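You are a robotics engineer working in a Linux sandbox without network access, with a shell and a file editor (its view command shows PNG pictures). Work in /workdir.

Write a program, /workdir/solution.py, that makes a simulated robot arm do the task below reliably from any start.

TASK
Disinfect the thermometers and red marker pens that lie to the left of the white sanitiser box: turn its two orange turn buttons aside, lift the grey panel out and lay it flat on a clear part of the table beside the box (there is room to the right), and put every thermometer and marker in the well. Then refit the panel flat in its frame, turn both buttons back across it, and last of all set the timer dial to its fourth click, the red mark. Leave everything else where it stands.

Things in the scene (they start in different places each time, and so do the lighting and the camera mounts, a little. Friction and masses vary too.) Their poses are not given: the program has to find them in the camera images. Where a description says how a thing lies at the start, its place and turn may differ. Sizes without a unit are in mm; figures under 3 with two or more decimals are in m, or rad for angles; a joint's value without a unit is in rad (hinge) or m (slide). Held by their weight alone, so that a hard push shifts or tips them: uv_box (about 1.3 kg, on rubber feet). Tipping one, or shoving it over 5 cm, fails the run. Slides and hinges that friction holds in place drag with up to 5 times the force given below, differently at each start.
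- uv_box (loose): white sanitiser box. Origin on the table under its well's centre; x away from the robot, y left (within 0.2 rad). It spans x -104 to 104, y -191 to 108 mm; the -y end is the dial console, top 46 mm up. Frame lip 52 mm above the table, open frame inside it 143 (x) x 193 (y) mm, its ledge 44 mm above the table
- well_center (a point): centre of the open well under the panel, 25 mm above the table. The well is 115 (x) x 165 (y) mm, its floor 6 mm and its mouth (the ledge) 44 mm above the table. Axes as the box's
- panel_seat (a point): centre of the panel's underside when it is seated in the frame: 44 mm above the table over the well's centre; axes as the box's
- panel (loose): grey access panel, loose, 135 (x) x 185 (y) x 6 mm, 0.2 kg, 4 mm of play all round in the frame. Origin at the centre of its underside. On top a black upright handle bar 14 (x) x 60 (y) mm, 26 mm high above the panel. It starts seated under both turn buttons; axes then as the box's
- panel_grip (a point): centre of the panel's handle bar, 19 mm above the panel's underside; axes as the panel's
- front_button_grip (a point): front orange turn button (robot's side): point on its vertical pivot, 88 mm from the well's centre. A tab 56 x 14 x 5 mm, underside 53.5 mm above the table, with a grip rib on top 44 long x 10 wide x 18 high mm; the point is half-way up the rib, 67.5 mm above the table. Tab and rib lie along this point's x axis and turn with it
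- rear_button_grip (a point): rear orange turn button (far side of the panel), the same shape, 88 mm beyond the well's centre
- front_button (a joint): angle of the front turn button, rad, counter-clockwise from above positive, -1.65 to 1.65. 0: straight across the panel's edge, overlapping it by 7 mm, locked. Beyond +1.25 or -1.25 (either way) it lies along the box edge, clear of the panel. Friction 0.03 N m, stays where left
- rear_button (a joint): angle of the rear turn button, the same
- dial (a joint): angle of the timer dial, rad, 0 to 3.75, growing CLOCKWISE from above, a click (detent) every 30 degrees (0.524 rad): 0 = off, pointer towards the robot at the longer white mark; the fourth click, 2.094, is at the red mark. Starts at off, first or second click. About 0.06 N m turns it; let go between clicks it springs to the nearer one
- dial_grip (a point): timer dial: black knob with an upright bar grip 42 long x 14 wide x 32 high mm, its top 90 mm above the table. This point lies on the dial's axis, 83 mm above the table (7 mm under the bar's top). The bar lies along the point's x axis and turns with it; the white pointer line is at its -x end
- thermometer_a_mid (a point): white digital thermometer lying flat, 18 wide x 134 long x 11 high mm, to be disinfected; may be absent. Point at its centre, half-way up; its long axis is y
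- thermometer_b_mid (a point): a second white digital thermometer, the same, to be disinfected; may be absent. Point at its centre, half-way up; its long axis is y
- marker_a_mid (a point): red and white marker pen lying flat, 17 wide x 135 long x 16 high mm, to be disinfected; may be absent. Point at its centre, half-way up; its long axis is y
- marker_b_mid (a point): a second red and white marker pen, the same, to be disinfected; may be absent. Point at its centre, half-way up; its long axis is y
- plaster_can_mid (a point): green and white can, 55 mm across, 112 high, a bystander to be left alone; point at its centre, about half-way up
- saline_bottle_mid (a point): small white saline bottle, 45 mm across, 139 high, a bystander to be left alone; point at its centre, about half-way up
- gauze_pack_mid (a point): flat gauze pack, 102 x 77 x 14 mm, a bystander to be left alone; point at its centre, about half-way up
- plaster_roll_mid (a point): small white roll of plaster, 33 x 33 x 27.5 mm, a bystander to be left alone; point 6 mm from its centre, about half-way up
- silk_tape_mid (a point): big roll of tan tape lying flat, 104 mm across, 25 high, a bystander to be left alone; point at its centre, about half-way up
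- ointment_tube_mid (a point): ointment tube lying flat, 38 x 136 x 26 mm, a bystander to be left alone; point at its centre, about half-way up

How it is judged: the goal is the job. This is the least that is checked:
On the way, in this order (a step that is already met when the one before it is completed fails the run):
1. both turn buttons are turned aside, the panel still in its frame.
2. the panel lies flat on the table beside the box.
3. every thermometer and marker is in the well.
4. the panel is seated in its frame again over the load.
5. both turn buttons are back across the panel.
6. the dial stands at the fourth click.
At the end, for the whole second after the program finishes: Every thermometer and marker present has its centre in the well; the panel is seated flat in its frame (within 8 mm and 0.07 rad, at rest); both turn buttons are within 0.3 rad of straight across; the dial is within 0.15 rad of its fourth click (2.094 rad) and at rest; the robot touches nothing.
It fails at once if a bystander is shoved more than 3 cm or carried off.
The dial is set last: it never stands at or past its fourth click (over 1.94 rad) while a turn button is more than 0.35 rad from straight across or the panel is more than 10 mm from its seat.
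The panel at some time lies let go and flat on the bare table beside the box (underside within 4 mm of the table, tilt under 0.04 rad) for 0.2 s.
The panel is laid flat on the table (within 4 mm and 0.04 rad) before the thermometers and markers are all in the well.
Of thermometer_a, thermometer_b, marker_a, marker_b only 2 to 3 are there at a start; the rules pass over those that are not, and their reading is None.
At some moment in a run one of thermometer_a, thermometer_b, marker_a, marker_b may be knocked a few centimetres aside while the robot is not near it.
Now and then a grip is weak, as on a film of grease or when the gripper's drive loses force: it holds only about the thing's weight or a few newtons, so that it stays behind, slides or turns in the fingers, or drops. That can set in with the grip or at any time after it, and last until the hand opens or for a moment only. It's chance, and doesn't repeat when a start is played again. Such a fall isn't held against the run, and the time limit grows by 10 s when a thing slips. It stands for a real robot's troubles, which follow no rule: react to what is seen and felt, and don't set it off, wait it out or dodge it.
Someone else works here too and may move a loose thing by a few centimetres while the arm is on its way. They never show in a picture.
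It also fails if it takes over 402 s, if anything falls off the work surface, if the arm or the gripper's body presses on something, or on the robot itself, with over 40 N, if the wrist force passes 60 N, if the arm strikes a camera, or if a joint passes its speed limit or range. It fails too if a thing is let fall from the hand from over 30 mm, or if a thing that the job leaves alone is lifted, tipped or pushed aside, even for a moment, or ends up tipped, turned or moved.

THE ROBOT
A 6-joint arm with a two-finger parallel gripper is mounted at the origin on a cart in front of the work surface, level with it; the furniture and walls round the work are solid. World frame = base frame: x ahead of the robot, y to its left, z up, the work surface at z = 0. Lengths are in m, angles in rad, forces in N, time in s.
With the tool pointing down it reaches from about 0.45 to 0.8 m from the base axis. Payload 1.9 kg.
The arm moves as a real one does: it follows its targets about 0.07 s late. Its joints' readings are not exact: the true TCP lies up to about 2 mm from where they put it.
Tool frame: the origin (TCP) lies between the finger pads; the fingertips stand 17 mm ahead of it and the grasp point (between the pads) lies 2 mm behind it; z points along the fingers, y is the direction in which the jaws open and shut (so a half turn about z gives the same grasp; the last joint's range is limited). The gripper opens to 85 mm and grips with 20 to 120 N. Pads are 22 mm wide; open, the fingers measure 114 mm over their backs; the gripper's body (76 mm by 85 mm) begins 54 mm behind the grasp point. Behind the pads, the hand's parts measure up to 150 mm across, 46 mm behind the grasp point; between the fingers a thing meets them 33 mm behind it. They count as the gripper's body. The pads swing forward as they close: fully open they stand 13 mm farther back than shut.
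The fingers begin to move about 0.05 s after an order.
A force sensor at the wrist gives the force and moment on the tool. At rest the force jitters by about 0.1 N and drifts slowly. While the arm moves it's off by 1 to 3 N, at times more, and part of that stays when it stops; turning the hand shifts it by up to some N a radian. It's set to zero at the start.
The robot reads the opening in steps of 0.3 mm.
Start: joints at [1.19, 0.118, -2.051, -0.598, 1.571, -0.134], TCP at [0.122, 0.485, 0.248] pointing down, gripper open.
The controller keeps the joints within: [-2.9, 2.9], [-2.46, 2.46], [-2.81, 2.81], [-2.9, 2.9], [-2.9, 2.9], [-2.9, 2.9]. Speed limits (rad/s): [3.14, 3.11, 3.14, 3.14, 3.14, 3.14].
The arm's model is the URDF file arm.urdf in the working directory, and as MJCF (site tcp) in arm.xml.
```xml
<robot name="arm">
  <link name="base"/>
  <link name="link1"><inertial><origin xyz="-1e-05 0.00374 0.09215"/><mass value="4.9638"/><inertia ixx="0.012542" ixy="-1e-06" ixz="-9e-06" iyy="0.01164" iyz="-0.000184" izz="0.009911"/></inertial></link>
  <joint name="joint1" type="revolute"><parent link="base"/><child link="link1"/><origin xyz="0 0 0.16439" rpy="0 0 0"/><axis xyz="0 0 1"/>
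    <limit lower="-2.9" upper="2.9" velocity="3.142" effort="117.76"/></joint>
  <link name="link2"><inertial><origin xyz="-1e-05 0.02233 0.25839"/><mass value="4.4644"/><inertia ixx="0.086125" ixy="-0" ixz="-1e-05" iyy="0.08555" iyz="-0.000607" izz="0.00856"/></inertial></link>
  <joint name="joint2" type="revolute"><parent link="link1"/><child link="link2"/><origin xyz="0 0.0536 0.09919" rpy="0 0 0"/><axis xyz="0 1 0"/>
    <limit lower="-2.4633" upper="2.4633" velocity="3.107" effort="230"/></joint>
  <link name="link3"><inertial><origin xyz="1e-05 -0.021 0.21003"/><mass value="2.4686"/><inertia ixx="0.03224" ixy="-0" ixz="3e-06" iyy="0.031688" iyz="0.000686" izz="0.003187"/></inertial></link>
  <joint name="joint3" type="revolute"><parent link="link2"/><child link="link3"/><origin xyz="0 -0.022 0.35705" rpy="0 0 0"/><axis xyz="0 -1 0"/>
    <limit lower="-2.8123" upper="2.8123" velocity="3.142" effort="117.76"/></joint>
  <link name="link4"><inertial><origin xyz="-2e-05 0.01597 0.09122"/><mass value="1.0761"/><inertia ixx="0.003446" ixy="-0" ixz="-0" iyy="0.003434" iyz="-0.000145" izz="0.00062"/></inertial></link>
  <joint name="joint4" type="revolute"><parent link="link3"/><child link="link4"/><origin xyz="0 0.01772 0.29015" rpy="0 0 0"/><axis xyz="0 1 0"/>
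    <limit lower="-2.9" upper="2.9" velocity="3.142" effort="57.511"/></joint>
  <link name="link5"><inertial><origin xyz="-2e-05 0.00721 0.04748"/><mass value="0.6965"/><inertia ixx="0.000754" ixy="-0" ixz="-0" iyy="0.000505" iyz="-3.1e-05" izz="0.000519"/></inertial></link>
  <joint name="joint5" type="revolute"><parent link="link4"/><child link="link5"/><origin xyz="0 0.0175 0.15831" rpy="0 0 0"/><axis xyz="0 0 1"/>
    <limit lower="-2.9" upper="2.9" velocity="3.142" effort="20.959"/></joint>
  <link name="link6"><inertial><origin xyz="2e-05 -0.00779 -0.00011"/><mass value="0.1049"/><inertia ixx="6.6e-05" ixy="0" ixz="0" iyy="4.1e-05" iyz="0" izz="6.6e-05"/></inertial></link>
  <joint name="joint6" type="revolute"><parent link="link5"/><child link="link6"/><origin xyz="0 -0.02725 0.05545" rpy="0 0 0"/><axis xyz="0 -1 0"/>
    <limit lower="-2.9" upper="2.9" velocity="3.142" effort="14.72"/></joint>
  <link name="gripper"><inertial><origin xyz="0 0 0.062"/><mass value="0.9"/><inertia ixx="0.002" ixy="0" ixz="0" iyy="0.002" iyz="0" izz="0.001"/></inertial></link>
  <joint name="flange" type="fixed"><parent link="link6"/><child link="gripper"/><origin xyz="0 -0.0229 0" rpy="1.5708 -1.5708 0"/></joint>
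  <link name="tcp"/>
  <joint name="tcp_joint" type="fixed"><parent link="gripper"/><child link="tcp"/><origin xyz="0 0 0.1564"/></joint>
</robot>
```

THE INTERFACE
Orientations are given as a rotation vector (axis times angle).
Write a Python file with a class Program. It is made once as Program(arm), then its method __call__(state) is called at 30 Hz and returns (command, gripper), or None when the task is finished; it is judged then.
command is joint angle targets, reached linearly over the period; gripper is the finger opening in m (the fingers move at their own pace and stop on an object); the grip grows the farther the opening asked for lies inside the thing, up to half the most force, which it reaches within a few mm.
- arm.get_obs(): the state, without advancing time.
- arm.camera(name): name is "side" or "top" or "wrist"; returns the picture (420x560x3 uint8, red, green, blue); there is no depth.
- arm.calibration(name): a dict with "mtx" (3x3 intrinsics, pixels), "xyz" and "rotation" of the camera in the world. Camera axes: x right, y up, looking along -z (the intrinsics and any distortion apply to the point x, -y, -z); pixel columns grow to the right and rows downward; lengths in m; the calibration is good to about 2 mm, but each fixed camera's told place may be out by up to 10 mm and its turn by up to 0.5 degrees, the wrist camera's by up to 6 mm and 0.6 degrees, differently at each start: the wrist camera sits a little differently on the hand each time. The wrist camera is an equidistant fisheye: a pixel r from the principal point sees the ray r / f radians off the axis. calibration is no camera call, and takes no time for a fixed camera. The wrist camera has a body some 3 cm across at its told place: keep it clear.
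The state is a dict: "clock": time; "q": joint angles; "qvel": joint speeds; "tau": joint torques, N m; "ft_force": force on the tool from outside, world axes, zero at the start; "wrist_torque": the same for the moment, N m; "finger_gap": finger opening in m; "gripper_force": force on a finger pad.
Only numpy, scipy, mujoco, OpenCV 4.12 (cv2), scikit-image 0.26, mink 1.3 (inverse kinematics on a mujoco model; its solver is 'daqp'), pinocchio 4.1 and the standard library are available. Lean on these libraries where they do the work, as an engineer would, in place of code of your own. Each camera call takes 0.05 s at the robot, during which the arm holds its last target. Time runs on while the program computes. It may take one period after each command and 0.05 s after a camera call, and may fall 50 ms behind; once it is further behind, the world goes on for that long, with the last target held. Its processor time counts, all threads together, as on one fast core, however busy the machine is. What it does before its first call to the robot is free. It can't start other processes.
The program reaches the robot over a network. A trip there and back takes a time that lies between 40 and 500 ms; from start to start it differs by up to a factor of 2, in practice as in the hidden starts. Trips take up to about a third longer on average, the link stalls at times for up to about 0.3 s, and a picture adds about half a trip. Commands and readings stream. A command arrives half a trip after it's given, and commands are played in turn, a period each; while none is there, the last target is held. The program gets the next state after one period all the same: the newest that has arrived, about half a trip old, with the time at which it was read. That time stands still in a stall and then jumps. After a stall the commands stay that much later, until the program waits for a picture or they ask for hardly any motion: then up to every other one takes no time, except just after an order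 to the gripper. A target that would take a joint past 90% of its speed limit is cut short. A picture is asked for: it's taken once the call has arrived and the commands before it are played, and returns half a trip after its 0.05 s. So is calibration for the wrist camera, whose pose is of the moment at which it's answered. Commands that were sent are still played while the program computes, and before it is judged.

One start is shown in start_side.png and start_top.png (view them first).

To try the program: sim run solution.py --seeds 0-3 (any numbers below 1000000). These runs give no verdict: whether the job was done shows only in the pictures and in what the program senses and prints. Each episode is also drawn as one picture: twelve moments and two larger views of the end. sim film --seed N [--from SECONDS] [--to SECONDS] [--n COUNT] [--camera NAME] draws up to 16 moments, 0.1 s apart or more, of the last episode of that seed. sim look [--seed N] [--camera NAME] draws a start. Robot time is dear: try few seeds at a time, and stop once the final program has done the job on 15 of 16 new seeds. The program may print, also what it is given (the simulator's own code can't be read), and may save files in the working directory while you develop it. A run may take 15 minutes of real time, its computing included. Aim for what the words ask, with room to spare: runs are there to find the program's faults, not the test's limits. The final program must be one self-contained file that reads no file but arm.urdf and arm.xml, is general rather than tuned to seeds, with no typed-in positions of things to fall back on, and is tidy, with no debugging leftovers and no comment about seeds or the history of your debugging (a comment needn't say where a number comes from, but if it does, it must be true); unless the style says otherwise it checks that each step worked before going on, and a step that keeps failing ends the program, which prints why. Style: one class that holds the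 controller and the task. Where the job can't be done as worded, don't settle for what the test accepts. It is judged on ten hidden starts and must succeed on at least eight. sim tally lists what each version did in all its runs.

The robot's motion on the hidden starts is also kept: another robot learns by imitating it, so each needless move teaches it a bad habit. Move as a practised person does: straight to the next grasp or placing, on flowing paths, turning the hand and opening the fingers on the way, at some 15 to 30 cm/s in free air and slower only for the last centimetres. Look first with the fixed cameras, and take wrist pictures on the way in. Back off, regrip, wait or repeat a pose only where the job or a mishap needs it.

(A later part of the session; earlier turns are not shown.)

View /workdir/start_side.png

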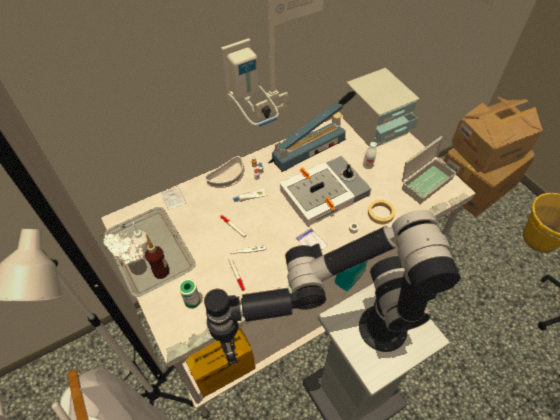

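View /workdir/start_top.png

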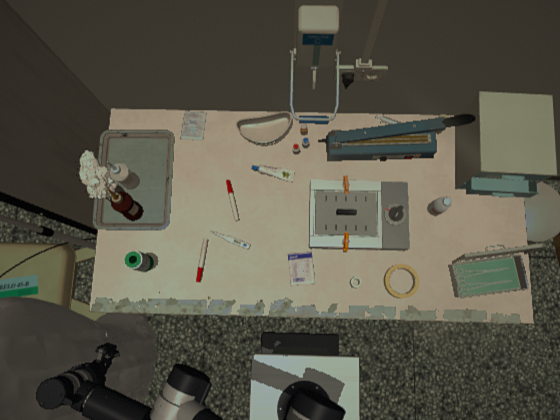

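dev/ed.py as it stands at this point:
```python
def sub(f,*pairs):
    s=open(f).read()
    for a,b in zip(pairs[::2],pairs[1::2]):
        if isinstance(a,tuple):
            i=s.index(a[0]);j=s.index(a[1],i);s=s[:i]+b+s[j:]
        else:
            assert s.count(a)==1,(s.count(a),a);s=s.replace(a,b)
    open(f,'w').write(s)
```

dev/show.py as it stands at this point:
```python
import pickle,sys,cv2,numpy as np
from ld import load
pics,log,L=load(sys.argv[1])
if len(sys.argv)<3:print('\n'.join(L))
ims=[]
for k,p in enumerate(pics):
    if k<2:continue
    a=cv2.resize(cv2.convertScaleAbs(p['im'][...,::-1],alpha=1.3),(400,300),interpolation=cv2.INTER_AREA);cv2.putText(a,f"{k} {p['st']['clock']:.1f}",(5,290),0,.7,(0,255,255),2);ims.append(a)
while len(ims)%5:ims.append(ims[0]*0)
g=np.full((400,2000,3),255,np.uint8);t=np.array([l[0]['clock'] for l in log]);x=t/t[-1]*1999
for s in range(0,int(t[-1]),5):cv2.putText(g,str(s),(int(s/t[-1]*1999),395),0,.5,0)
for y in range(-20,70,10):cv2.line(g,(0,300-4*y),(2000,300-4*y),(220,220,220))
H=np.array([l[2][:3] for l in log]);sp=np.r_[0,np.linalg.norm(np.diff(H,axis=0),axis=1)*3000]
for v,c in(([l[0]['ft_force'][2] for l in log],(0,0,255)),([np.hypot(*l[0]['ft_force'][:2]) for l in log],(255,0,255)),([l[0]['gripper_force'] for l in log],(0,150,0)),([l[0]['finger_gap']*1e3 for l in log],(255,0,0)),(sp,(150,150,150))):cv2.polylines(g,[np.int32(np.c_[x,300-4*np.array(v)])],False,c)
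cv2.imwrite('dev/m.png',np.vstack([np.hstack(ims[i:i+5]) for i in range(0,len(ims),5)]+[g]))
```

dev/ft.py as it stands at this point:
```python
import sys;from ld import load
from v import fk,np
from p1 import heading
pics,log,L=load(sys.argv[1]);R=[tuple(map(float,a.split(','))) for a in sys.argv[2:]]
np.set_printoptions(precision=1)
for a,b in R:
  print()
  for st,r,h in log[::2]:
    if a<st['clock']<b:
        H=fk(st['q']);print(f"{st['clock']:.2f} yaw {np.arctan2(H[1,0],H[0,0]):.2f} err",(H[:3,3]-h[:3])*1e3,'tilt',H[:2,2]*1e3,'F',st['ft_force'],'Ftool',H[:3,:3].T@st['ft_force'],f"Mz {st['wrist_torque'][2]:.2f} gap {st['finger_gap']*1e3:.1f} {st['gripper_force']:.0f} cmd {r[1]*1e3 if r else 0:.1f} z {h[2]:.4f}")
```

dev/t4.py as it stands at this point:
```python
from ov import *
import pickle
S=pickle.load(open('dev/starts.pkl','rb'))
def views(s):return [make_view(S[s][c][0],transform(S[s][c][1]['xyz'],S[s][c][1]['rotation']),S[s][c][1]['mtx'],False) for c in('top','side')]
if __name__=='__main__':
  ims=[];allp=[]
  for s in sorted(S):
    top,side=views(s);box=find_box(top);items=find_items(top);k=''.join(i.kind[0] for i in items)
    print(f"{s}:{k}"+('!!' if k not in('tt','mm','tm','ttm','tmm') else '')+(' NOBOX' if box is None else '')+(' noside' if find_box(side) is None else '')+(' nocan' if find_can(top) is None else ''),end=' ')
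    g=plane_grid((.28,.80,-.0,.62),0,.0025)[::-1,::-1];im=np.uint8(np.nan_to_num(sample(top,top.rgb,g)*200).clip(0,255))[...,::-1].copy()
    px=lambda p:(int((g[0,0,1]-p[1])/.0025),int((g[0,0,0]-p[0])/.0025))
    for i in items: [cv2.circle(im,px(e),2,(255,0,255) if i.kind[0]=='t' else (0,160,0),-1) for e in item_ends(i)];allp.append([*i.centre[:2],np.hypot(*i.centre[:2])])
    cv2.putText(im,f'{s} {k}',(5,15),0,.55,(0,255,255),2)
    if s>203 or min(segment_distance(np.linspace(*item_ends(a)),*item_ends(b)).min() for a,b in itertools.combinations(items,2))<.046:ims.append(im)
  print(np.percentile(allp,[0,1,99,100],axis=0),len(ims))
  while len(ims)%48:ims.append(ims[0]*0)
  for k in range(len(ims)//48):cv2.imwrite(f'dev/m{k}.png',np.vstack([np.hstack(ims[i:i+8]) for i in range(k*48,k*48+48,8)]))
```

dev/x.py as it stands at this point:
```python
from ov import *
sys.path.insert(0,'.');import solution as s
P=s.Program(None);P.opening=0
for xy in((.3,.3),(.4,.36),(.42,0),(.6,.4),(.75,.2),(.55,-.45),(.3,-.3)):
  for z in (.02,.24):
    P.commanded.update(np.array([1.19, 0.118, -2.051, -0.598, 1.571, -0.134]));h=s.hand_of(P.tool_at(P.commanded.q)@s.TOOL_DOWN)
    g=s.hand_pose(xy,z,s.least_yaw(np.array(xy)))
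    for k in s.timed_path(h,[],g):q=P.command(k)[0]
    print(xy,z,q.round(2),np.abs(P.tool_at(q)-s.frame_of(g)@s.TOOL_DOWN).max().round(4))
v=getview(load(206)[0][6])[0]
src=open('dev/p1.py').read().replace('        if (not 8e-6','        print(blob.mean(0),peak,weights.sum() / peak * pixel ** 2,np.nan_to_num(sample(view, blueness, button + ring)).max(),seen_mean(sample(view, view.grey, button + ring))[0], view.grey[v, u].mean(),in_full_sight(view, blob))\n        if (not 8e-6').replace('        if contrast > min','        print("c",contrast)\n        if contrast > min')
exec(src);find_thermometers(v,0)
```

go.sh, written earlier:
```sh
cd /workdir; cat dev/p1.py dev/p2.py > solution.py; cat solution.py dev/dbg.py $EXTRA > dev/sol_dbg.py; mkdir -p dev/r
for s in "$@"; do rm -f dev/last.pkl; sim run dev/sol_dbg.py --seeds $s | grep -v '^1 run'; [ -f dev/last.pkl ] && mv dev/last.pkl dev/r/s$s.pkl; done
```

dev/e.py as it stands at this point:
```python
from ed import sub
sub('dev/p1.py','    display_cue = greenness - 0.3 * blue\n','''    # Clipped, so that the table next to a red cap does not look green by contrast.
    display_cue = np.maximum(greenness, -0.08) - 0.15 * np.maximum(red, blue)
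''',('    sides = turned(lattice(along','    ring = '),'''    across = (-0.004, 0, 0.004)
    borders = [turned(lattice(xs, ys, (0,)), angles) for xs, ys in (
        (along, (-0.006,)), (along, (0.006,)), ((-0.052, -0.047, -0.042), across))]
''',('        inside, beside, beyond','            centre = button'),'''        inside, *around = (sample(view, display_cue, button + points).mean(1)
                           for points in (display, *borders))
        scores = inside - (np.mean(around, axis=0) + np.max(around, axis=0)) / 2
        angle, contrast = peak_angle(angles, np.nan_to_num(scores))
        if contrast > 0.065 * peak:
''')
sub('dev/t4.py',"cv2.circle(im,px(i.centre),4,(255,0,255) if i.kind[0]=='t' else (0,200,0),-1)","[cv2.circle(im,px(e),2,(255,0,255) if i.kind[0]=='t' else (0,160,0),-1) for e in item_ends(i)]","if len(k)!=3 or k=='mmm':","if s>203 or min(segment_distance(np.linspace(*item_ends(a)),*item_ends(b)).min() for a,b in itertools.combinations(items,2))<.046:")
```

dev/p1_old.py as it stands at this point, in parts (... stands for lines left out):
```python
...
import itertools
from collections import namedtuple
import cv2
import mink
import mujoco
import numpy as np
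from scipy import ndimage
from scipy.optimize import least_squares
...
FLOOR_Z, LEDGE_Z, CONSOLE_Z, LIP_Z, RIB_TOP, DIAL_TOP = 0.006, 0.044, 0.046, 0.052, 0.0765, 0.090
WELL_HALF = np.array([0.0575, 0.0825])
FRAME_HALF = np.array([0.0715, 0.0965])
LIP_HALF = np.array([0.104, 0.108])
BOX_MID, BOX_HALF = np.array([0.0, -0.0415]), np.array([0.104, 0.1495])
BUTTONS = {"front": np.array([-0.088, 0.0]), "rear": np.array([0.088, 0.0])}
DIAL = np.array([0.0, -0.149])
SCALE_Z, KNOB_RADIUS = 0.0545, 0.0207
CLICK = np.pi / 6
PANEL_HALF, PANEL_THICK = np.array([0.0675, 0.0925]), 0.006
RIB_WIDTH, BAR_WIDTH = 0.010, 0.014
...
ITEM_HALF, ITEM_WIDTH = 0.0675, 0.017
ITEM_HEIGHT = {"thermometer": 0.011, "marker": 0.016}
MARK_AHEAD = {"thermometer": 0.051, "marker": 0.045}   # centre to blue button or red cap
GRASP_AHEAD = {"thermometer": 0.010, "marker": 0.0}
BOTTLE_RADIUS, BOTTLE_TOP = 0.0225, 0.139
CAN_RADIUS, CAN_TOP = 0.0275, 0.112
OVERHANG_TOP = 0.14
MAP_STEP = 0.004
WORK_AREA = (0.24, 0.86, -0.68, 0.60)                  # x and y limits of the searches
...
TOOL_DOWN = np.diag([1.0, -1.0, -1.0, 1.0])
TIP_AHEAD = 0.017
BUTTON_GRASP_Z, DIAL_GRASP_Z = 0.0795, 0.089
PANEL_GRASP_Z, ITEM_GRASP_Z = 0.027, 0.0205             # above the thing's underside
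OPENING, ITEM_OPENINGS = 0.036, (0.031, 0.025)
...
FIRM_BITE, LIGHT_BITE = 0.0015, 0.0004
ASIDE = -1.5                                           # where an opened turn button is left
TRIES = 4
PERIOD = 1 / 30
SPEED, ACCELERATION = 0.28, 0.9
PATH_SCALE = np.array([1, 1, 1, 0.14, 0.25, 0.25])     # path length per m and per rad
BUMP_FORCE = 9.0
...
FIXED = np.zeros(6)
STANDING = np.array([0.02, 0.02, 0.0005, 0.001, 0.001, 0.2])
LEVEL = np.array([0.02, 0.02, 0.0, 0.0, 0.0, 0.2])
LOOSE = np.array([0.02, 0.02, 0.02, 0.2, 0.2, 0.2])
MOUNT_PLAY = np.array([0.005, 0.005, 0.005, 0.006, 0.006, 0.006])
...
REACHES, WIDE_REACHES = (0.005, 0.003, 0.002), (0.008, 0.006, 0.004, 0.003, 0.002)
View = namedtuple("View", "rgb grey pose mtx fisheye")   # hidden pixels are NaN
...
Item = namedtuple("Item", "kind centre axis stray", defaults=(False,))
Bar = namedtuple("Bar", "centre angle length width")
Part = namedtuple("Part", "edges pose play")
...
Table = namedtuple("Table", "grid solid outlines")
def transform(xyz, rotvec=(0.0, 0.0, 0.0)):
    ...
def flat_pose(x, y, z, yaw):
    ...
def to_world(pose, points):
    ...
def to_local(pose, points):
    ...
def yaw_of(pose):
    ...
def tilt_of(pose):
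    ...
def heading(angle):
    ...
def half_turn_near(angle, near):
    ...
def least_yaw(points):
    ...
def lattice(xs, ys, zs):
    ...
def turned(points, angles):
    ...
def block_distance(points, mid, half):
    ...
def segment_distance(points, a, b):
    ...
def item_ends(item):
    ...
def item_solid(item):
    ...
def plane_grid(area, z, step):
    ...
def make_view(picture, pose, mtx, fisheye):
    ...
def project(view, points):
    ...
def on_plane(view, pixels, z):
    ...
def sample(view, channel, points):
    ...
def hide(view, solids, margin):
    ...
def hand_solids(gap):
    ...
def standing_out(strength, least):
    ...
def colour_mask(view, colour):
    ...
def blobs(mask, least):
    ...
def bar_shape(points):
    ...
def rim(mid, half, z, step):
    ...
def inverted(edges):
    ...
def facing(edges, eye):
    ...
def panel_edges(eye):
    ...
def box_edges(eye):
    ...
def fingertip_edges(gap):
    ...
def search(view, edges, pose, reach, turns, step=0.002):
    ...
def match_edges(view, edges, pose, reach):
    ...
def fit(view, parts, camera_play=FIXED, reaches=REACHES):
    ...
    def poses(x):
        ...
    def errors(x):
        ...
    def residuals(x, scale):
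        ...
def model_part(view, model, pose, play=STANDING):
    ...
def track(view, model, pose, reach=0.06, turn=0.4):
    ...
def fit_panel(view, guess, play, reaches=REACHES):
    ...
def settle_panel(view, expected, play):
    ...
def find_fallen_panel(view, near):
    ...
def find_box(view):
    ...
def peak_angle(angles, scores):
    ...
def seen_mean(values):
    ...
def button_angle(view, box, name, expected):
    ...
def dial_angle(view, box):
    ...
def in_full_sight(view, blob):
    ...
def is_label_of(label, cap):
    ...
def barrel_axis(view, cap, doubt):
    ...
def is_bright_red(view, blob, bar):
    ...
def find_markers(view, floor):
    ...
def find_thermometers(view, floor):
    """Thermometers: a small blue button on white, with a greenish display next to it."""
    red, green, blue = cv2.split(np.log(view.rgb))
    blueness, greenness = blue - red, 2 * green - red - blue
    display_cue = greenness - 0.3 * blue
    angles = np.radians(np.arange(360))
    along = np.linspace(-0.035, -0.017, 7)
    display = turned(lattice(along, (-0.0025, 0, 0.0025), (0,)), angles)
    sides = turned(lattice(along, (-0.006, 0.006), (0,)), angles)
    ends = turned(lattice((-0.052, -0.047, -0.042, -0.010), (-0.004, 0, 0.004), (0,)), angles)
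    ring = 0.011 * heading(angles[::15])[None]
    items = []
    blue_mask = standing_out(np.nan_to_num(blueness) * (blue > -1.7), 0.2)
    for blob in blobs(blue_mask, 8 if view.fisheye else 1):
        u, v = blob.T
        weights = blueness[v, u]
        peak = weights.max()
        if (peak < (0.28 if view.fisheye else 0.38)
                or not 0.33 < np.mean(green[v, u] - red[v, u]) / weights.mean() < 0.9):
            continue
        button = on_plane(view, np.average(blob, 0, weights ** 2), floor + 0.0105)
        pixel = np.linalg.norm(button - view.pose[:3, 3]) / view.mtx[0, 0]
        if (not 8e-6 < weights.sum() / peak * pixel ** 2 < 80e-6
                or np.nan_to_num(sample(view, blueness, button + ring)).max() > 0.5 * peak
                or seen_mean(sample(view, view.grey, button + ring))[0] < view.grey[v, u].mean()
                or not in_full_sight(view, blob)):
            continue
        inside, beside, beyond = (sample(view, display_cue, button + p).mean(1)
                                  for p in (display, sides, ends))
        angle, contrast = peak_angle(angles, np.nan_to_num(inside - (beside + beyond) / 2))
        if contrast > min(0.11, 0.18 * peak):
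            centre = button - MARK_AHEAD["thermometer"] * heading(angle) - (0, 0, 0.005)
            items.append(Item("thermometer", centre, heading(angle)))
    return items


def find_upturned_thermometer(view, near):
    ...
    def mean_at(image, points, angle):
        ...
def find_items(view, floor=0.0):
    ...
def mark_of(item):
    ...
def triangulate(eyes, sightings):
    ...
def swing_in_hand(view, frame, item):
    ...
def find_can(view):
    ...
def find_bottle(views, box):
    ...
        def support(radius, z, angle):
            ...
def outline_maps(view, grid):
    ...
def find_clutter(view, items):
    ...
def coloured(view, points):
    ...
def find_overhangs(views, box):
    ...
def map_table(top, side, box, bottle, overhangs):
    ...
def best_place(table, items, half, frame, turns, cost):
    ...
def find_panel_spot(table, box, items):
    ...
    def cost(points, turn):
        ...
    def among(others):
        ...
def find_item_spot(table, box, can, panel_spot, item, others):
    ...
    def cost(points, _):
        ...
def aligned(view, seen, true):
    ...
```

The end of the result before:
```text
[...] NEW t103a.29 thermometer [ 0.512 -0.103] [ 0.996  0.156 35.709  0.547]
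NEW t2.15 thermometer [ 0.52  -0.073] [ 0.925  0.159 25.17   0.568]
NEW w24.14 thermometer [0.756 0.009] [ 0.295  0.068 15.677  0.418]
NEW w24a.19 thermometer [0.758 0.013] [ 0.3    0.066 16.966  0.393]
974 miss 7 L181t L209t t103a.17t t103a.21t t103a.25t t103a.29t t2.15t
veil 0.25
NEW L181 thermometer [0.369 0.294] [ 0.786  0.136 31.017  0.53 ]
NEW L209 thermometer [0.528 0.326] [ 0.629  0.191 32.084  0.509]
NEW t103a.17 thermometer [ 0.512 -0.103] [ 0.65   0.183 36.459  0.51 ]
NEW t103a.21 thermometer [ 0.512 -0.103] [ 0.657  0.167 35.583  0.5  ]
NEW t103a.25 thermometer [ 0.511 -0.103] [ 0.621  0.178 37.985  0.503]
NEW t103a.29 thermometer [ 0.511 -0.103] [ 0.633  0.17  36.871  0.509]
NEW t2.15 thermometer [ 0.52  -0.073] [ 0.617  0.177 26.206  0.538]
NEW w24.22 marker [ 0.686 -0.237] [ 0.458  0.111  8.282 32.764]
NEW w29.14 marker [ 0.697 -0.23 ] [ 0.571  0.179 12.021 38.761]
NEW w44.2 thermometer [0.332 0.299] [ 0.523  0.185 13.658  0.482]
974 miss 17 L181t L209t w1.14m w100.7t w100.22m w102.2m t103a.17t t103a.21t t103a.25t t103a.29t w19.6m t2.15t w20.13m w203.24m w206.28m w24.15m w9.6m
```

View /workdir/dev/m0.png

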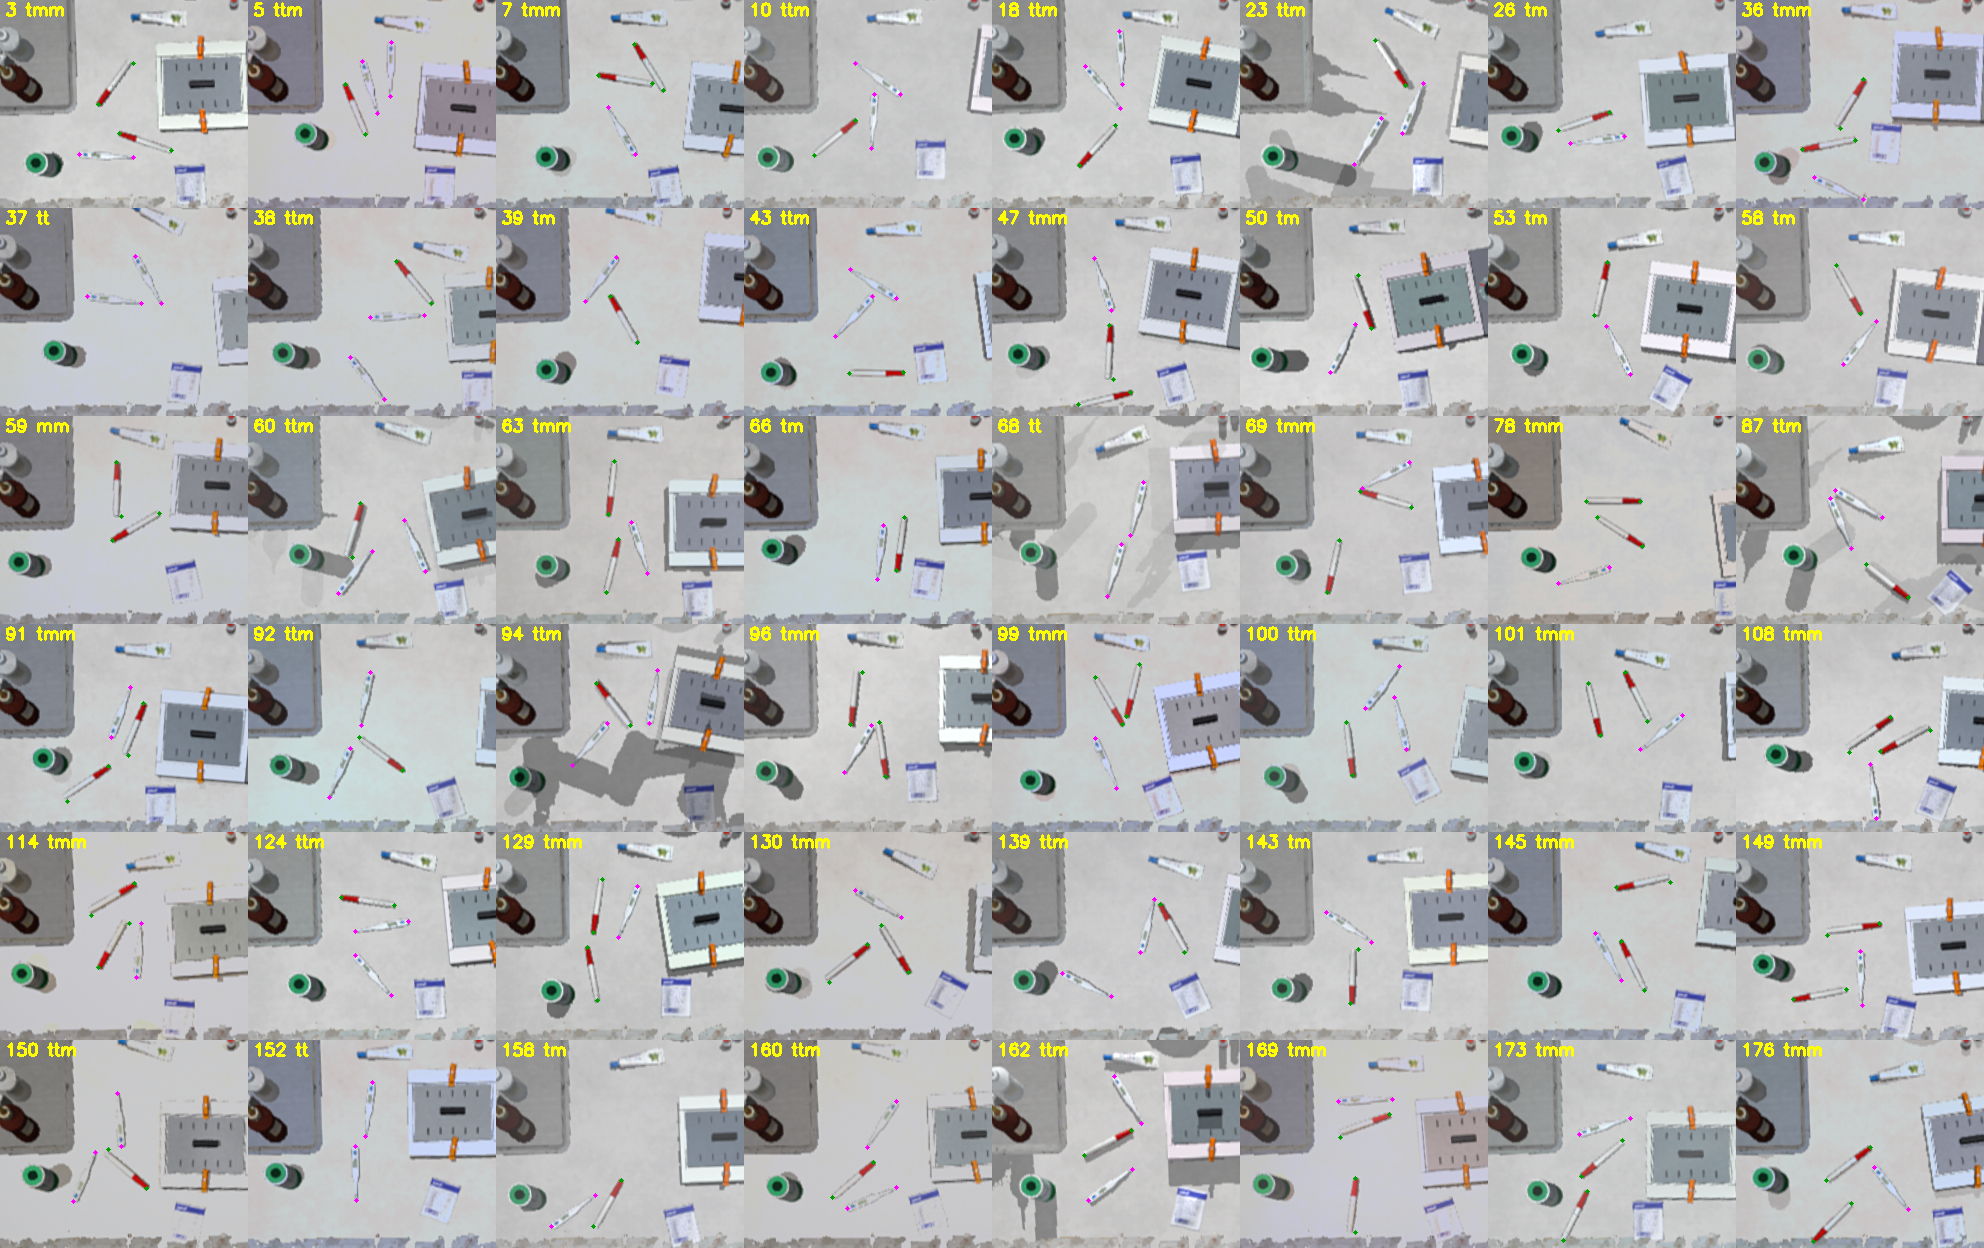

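```bash
cd /workdir && cp dev/p1.py dev/p1_old.py; cat > dev/e.py <<'E'
from ed import sub
sub('dev/p1.py','0.065 * peak','0.075 * peak','or np.nan_to_num(sample(view, blueness, button + ring)).max() > 0.5 * peak','or np.mean(sample(view, blueness, button + ring) > 0.5 * peak) > 0.13')
E
PYTHONPATH=dev python3 dev/e.py; python3 dev/t5.py 0 0.2 | grep -E 'NEW|miss|veil'
```

```text
veil 0.0
976 miss 2 w24.14t w24a.19t
veil 0.2
NEW w1.3 thermometer [0.443 0.369] [ 0.532  0.182 13.059  0.478]
NEW w19.12 marker [0.539 0.154] [ 0.625  0.29  15.327 41.668]
NEW w203.8 marker [ 0.691 -0.245] [ 0.707  0.193  8.692 31.604]
NEW w24.22 marker [ 0.683 -0.238] [ 0.425  0.105  8.44  32.433]
NEW w29.14 marker [ 0.695 -0.23 ] [ 0.549  0.186 12.022 38.736]
NEW w29.17 marker [ 0.698 -0.237] [ 0.555  0.167 10.342 37.643]
NEW w4.12 marker [ 0.677 -0.223] [ 0.477  0.149 10.729 38.993]
976 miss 11 w100.22m w19.12m w203.24m t206.22t w24.14t w24.15m w24a.19t w4.6m w4.12m w5.11m w9.6m
```

```bash
cd /workdir && bash dev/go.sh 209 94; python3 dev/show.py 94 q
```

View /workdir/dev/m.png

```text
seed 209: ran (71.98 s, 1.04 s of it while the program computed)
  peaks (forces smoothed over 0.04 s; joint_speed as a share of its limit): {'wrist_N': 12.07, 'joint_speed': 0.54}
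  printed:
    Done: 3 items in the well, panel locked, dial at 2.09 rad.
seed 209 drawn, picture: /workdir/pics/film_56_209.png
seed 94: ran (78.97 s, 1.26 s of it while the program computed)
  peaks (forces smoothed over 0.04 s; joint_speed as a share of its limit): {'wrist_N': 57.46, 'joint_speed': 0.54}; upsets: ['thermometer_a was moved 22 mm at 5.2 s', 'thermometer_a knocked at 20.8 s']
  printed:
    Poor grip: gap 0.5 mm, force 12 N.
    The marker slipped from the fingers.
    Done: 3 items in the well, panel locked, dial at 2.11 rad.
seed 94 drawn, picture: /workdir/pics/film_57_94.png
```

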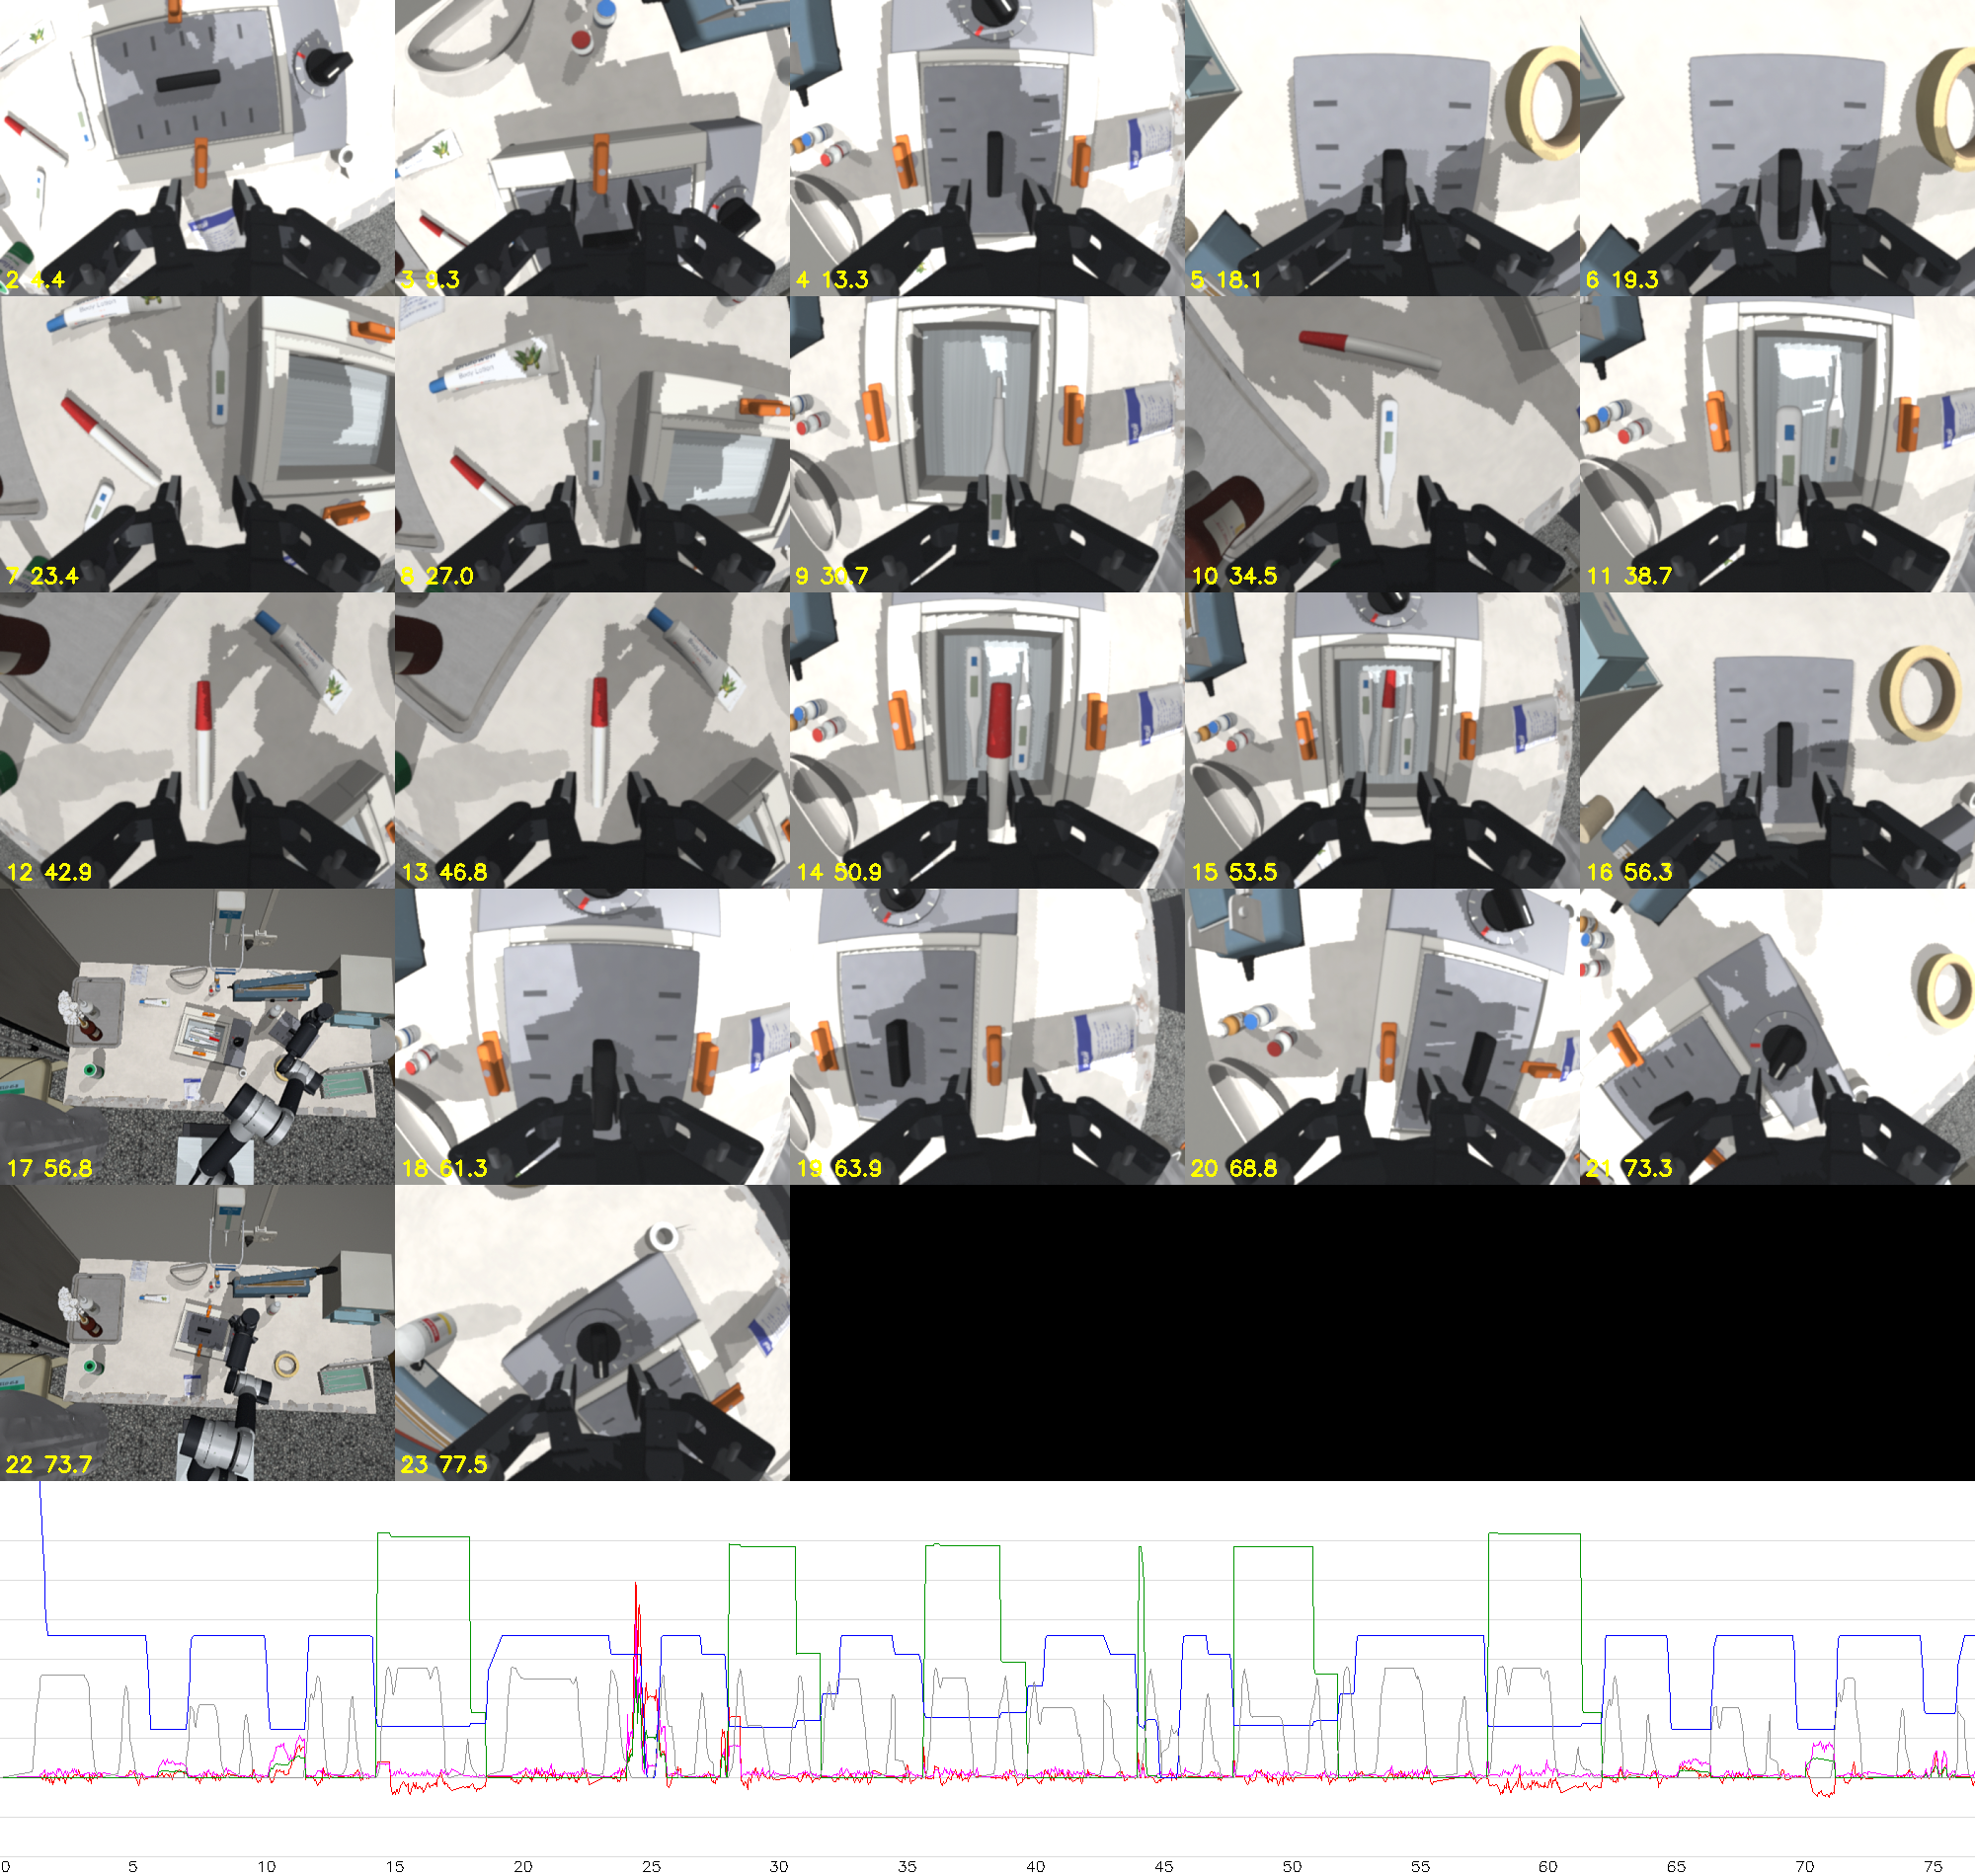

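```bash
cd /workdir && python3 dev/show.py 94 | sed -n '/pic4 /,/pic10 /p'; python3 dev/ft.py 94 23.8,25.2 27.5,28.4; cat > dev/x.py <<'E'
from t4 import *
d=[]
for s in sorted(S):
    top,side=views(s);box=find_box(top);can=find_can(top)
    d.append([min(block_distance(to_local(box,i.centre)[:2],BOX_MID,BOX_HALF) for i in find_items(top)),min(np.linalg.norm(i.centre[:2]-can) for i in find_items(top))])
d=np.array(d)
for k in(0,1):o=np.argsort(d[:,k])[:30];print([(int(i),int(d[i,k]*1e3)) for i in o])
E
python3 dev/x.py
```

```text
13.3 pic4 wrist hand [ 0.5857  0.0757  0.139  -1.7614] qerr 0.0016
      fit ['n177 [ 0.5857  0.0768  0.0442 -0.1875  0.0002] 0.89']
      fit ['n177 [ 0.5857  0.0768  0.0445 -0.1876  0.    ] 0.89']
      fit ['n177 [ 0.5856  0.0767  0.0445 -0.1876  0.0144] 0.89']
      fit ['n263 [ 0.5862  0.0767  0.0001 -0.1896  0.0002] 0.93']
      button_angle ('front', -1.527)
      button_angle ('rear', -1.469)
18.1 pic5 wrist hand [ 0.6103 -0.3347  0.051  -2.2221] qerr 0.0018
      fit ['n177 [ 0.61   -0.3336  0.024  -0.6516  0.0012] 0.85']
      fit ['n177 [ 0.61   -0.3337  0.024  -0.6518  0.0023] 0.85']
19.3 pic6 wrist hand [ 0.6108 -0.3342  0.028  -2.2196] qerr 0.0009
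      fit ['n177 [ 0.61   -0.3352  0.     -0.6509  0.0001] 0.91']
      fit ['n177 [ 0.6099 -0.3352  0.     -0.6508  0.    ] 0.90']
      fit ['n177 [ 0.6099 -0.3352 -0.0002 -0.6509  0.0078] 0.90']
23.4 pic7 wrist hand [ 0.5681  0.2306  0.095  -0.1745] qerr 0.0030
      find_items ['t [0.6606 0.2004 0.0055] [-0.9877  0.1564]', 'm [0.5959 0.3242 0.008 ] [0.7983 0.6023]']
27.0 pic8 wrist hand [ 0.631   0.2051  0.095  -0.1571] qerr 0.0013
      find_items ['t [0.661  0.2017 0.0055] [-0.9877  0.1564]', 'm [0.5963 0.3239 0.008 ] [0.7792 0.6268]']
30.7 pic9 wrist hand [ 0.5723  0.1147  0.125  -1.7603] qerr 0.0014
      fit ['n264 [ 0.5853  0.0799 -0.0004 -0.205   0.0001] 0.68']
      fit ['n264 [ 0.5827  0.0674 -0.0005 -0.2044  0.    ] 0.89']
      find_items []
34.5 pic10 wrist hand [ 0.5055  0.3752  0.095  -0.6981] qerr 0.0020

23.81 yaw -0.17 err [-39.1  13.1   0.3] tilt [ 0.1 -0.2] F [ 0.2 -0.2  0.1] Ftool [ 0.2  0.2 -0.1] Mz -0.01 gap 31.9 0 cmd 31.0 z 0.0948
23.86 yaw -0.17 err [-55.9  18.5   2.7] tilt [-0.5 -0.4] F [ 0.  -0.3  0.1] Ftool [ 0.1  0.3 -0.1] Mz 0.00 gap 31.1 0 cmd 31.0 z 0.0919
23.96 yaw -0.17 err [-66.9  22.5   9.5] tilt [-0.5 -0.1] F [-0.9  0.9 -0.4] Ftool [-1.  -0.7  0.4] Mz -0.01 gap 31.1 0 cmd 31.0 z 0.0847
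24.02 yaw -0.17 err [-71.5  24.3  21.3] tilt [-0.5  0.1] F [-0.7  0.9  0.1] Ftool [-0.8 -0.8 -0.1] Mz 0.01 gap 31.1 0 cmd 31.0 z 0.0730
24.08 yaw -0.17 err [-67.3  23.1  35.3] tilt [-0.2  0.2] F [-0.9 -0.1 -1.1] Ftool [-0.9  0.3  1.1] Mz -0.01 gap 31.1 0 cmd 31.0 z 0.0592
24.14 yaw -0.16 err [-57.4  20.   47.4] tilt [0.  0.3] F [-1.1 -0.6 -0.9] Ftool [-1.   0.7  0.9] Mz 0.00 gap 31.1 0 cmd 31.0 z 0.0471
24.20 yaw -0.16 err [-46.3  16.6  55.6] tilt [2.8 0.9] F [ 0.7 -0.2 -0.6] Ftool [0.7 0.1 0.6] Mz -0.00 gap 31.1 0 cmd 31.0 z 0.0386
24.27 yaw -0.16 err [-36.   13.1  58.4] tilt [3. 1.] F [0.1 0.7 2.1] Ftool [-0.  -0.8 -2.1] Mz 0.01 gap 31.1 0 cmd 31.0 z 0.0334
24.35 yaw -0.16 err [-18.1   7.7  53.4] tilt [5.6 1.5] F [1.5 0.4 2. ] Ftool [ 1.5 -0.6 -2. ] Mz 0.00 gap 31.1 0 cmd 31.0 z 0.0302
24.43 yaw -0.16 err [-6.2  3.2 38.9] tilt [1.2 0.5] F [ 1.7 -0.3 -0.8] Ftool [1.7 0.1 0.8] Mz -0.01 gap 31.1 0 cmd 31.0 z 0.0275
24.48 yaw -0.16 err [-3.4  2.4 32. ] tilt [-0.4  1.5] F [ 7.5 14.1  6.3] Ftool [  5.2 -15.1  -6.3] Mz 0.08 gap 31.1 7 cmd 31.0 z 0.0251
24.56 yaw -0.15 err [-1.6  3.1 18. ] tilt [-2.8  4.1] F [2.5 8.4 5.7] Ftool [ 1.1 -8.7 -5.7] Mz -0.01 gap 31.1 4 cmd 31.0 z 0.0238
24.62 yaw -0.15 err [-1.6  3.2 10.8] tilt [-3.4  4.2] F [ 2.3 11.5  7.2] Ftool [  0.5 -11.7  -7.1] Mz -0.05 gap 31.1 6 cmd 31.0 z 0.0235
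24.69 yaw -0.15 err [-1.   3.3  7.7] tilt [-1.2  4.5] F [-12.6   5.6  25.8] Ftool [-13.4  -3.7 -25.7] Mz -0.43 gap 31.1 14 cmd 0.0 z 0.0235
24.77 yaw -0.15 err [-0.2  3.3  7. ] tilt [2.5 5. ] F [-34.   -0.2  42.3] Ftool [-33.5   5.2 -42.4] Mz -1.02 gap 31.1 22 cmd 0.0 z 0.0235
24.83 yaw -0.15 err [0.6 3.4 6.7] tilt [6.3 5.4] F [-35.7  -2.3  48.1] Ftool [-34.7   7.5 -48.4] Mz -1.09 gap 31.1 24 cmd 0.0 z 0.0235
24.90 yaw -0.15 err [2.1 4.1 6.6] tilt [11.   7.6] F [-19.9  11.3  39.3] Ftool [-21.   -8.5 -39.4] Mz -0.64 gap 31.1 19 cmd 0.0 z 0.0235
24.91 yaw -0.15 err [2.2 4.2 6.5] tilt [11.2  7.7] F [-21.9  10.8  42.3] Ftool [-22.9  -7.8 -42.4] Mz -0.69 gap 31.1 20 cmd 0.0 z 0.0235
24.98 yaw -0.15 err [2.6 4.3 6.4] tilt [12.3  8. ] F [-19.2  12.1  39.2] Ftool [-20.4  -9.4 -39.3] Mz -0.63 gap 31.1 19 cmd 0.0 z 0.0235
25.08 yaw -0.15 err [2.7 2.3 5.2] tilt [11.3  3.9] F [ 0.7 -1.4 11.1] Ftool [  1.    1.2 -11.1] Mz 0.01 gap 17.7 5 cmd 0.0 z 0.0235
25.15 yaw -0.16 err [2.4 1.9 3.8] tilt [9.3 3.8] F [ 1.9  7.7 15.3] Ftool [  0.8  -8.  -15.2] Mz 0.02 gap 7.8 7 cmd 0.0 z 0.0235

27.55 yaw -0.16 err [-11.4   3.7  54.3] tilt [5.3 1.2] F [0.5 0.3 0.1] Ftool [ 0.4 -0.4 -0.1] Mz 0.00 gap 31.1 0 cmd 31.0 z 0.0380
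27.58 yaw -0.15 err [-8.7  4.1 57.3] tilt [5.7 1.3] F [-0.8 -0.2  0.7] Ftool [-0.8  0.3 -0.7] Mz -0.01 gap 31.1 0 cmd 31.0 z 0.0330
27.69 yaw -0.15 err [-1.4  3.7 44.2] tilt [2.7 0.7] F [ 0.1 -0.6  0.6] Ftool [ 0.2  0.6 -0.6] Mz 0.00 gap 31.1 0 cmd 31.0 z 0.0299
27.75 yaw -0.15 err [-0.5  3.4 33.6] tilt [1.4 0.4] F [ 0.2 -0.6 -0.6] Ftool [0.3 0.6 0.6] Mz -0.00 gap 31.1 0 cmd 31.0 z 0.0272
27.82 yaw -0.15 err [-1.5  3.1 21.4] tilt [-2.9 -0.5] F [ 0.  -0.9 -1.3] Ftool [0.1 0.8 1.3] Mz -0.01 gap 31.1 0 cmd 31.0 z 0.0249
27.83 yaw -0.15 err [-1.7  3.1 19.6] tilt [-3.9 -0.7] F [ 0.2 -0.3 -0.8] Ftool [0.2 0.3 0.8] Mz -0.01 gap 31.1 0 cmd 31.0 z 0.0237
27.90 yaw -0.15 err [-2.5  2.9 10.8] tilt [-6.2 -1.2] F [ 0.1 -0.1 -1.6] Ftool [0.1 0.1 1.6] Mz -0.00 gap 31.1 0 cmd 31.0 z 0.0235
27.99 yaw -0.15 err [-2.3  2.2  5.5] tilt [-5. -1.] F [-0.1 -0.1 -0.6] Ftool [-0.1  0.1  0.6] Mz -0.01 gap 31.1 0 cmd 0.0 z 0.0235
28.07 yaw -0.16 err [-1.2  1.7  4.2] tilt [-1.6 -0.3] F [ 0.1 -0.   0.3] Ftool [ 0.1  0.  -0.3] Mz -0.01 gap 31.1 0 cmd 0.0 z 0.0235
28.11 yaw -0.16 err [-0.5  1.4  3.4] tilt [0.  0.1] F [ 0.4 -0.2  0.3] Ftool [ 0.4  0.1 -0.3] Mz -0.02 gap 31.1 0 cmd 0.0 z 0.0235
28.18 yaw -0.16 err [0.3 1.3 2.5] tilt [2.7 0.7] F [-5.6  1.9 12.1] Ftool [ -5.8  -1.  -12.2] Mz -0.25 gap 31.1 6 cmd 0.0 z 0.0235
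28.25 yaw -0.16 err [0.9 1.4 2.4] tilt [4.7 1.1] F [-6.8  2.  11.6] Ftool [ -7.   -1.  -11.6] Mz -0.27 gap 31.1 5 cmd 0.0 z 0.0235
28.29 yaw -0.16 err [1.  1.3 2.4] tilt [4.8 0.9] F [-0.4 -0.7  6.4] Ftool [-0.3  0.7 -6.4] Mz -0.01 gap 29.5 2 cmd 0.0 z 0.0235
28.36 yaw -0.16 err [0.9 0.8 2. ] tilt [4.1 0.4] F [-0.2  0.   0.1] Ftool [-0.2  0.  -0.1] Mz -0.01 gap 20.1 0 cmd 0.0 z 0.0235
[(81, 39), (94, 42), (210, 43), (35, 45), (3, 46), (20, 47), (72, 48), (60, 49), (141, 49), (56, 51), (205, 53), (99, 55), (50, 57), (127, 58), (53, 60), (112, 60), (1, 60), (91, 62), (77, 63), (194, 63), (133, 65), (102, 65), (4, 67), (9, 67), (198, 69), (154, 70), (11, 70), (76, 72), (188, 72), (131, 73)]
[(173, 78), (69, 84), (13, 84), (136, 85), (129, 86), (174, 87), (165, 89), (52, 91), (91, 92), (150, 93), (67, 94), (55, 95), (164, 98), (180, 99), (177, 99), (20, 100), (158, 100), (54, 102), (122, 103), (78, 103), (128, 103), (88, 107), (60, 109), (27, 110), (134, 110), (45, 110), (92, 111), (105, 112), (196, 113), (199, 114)]
```

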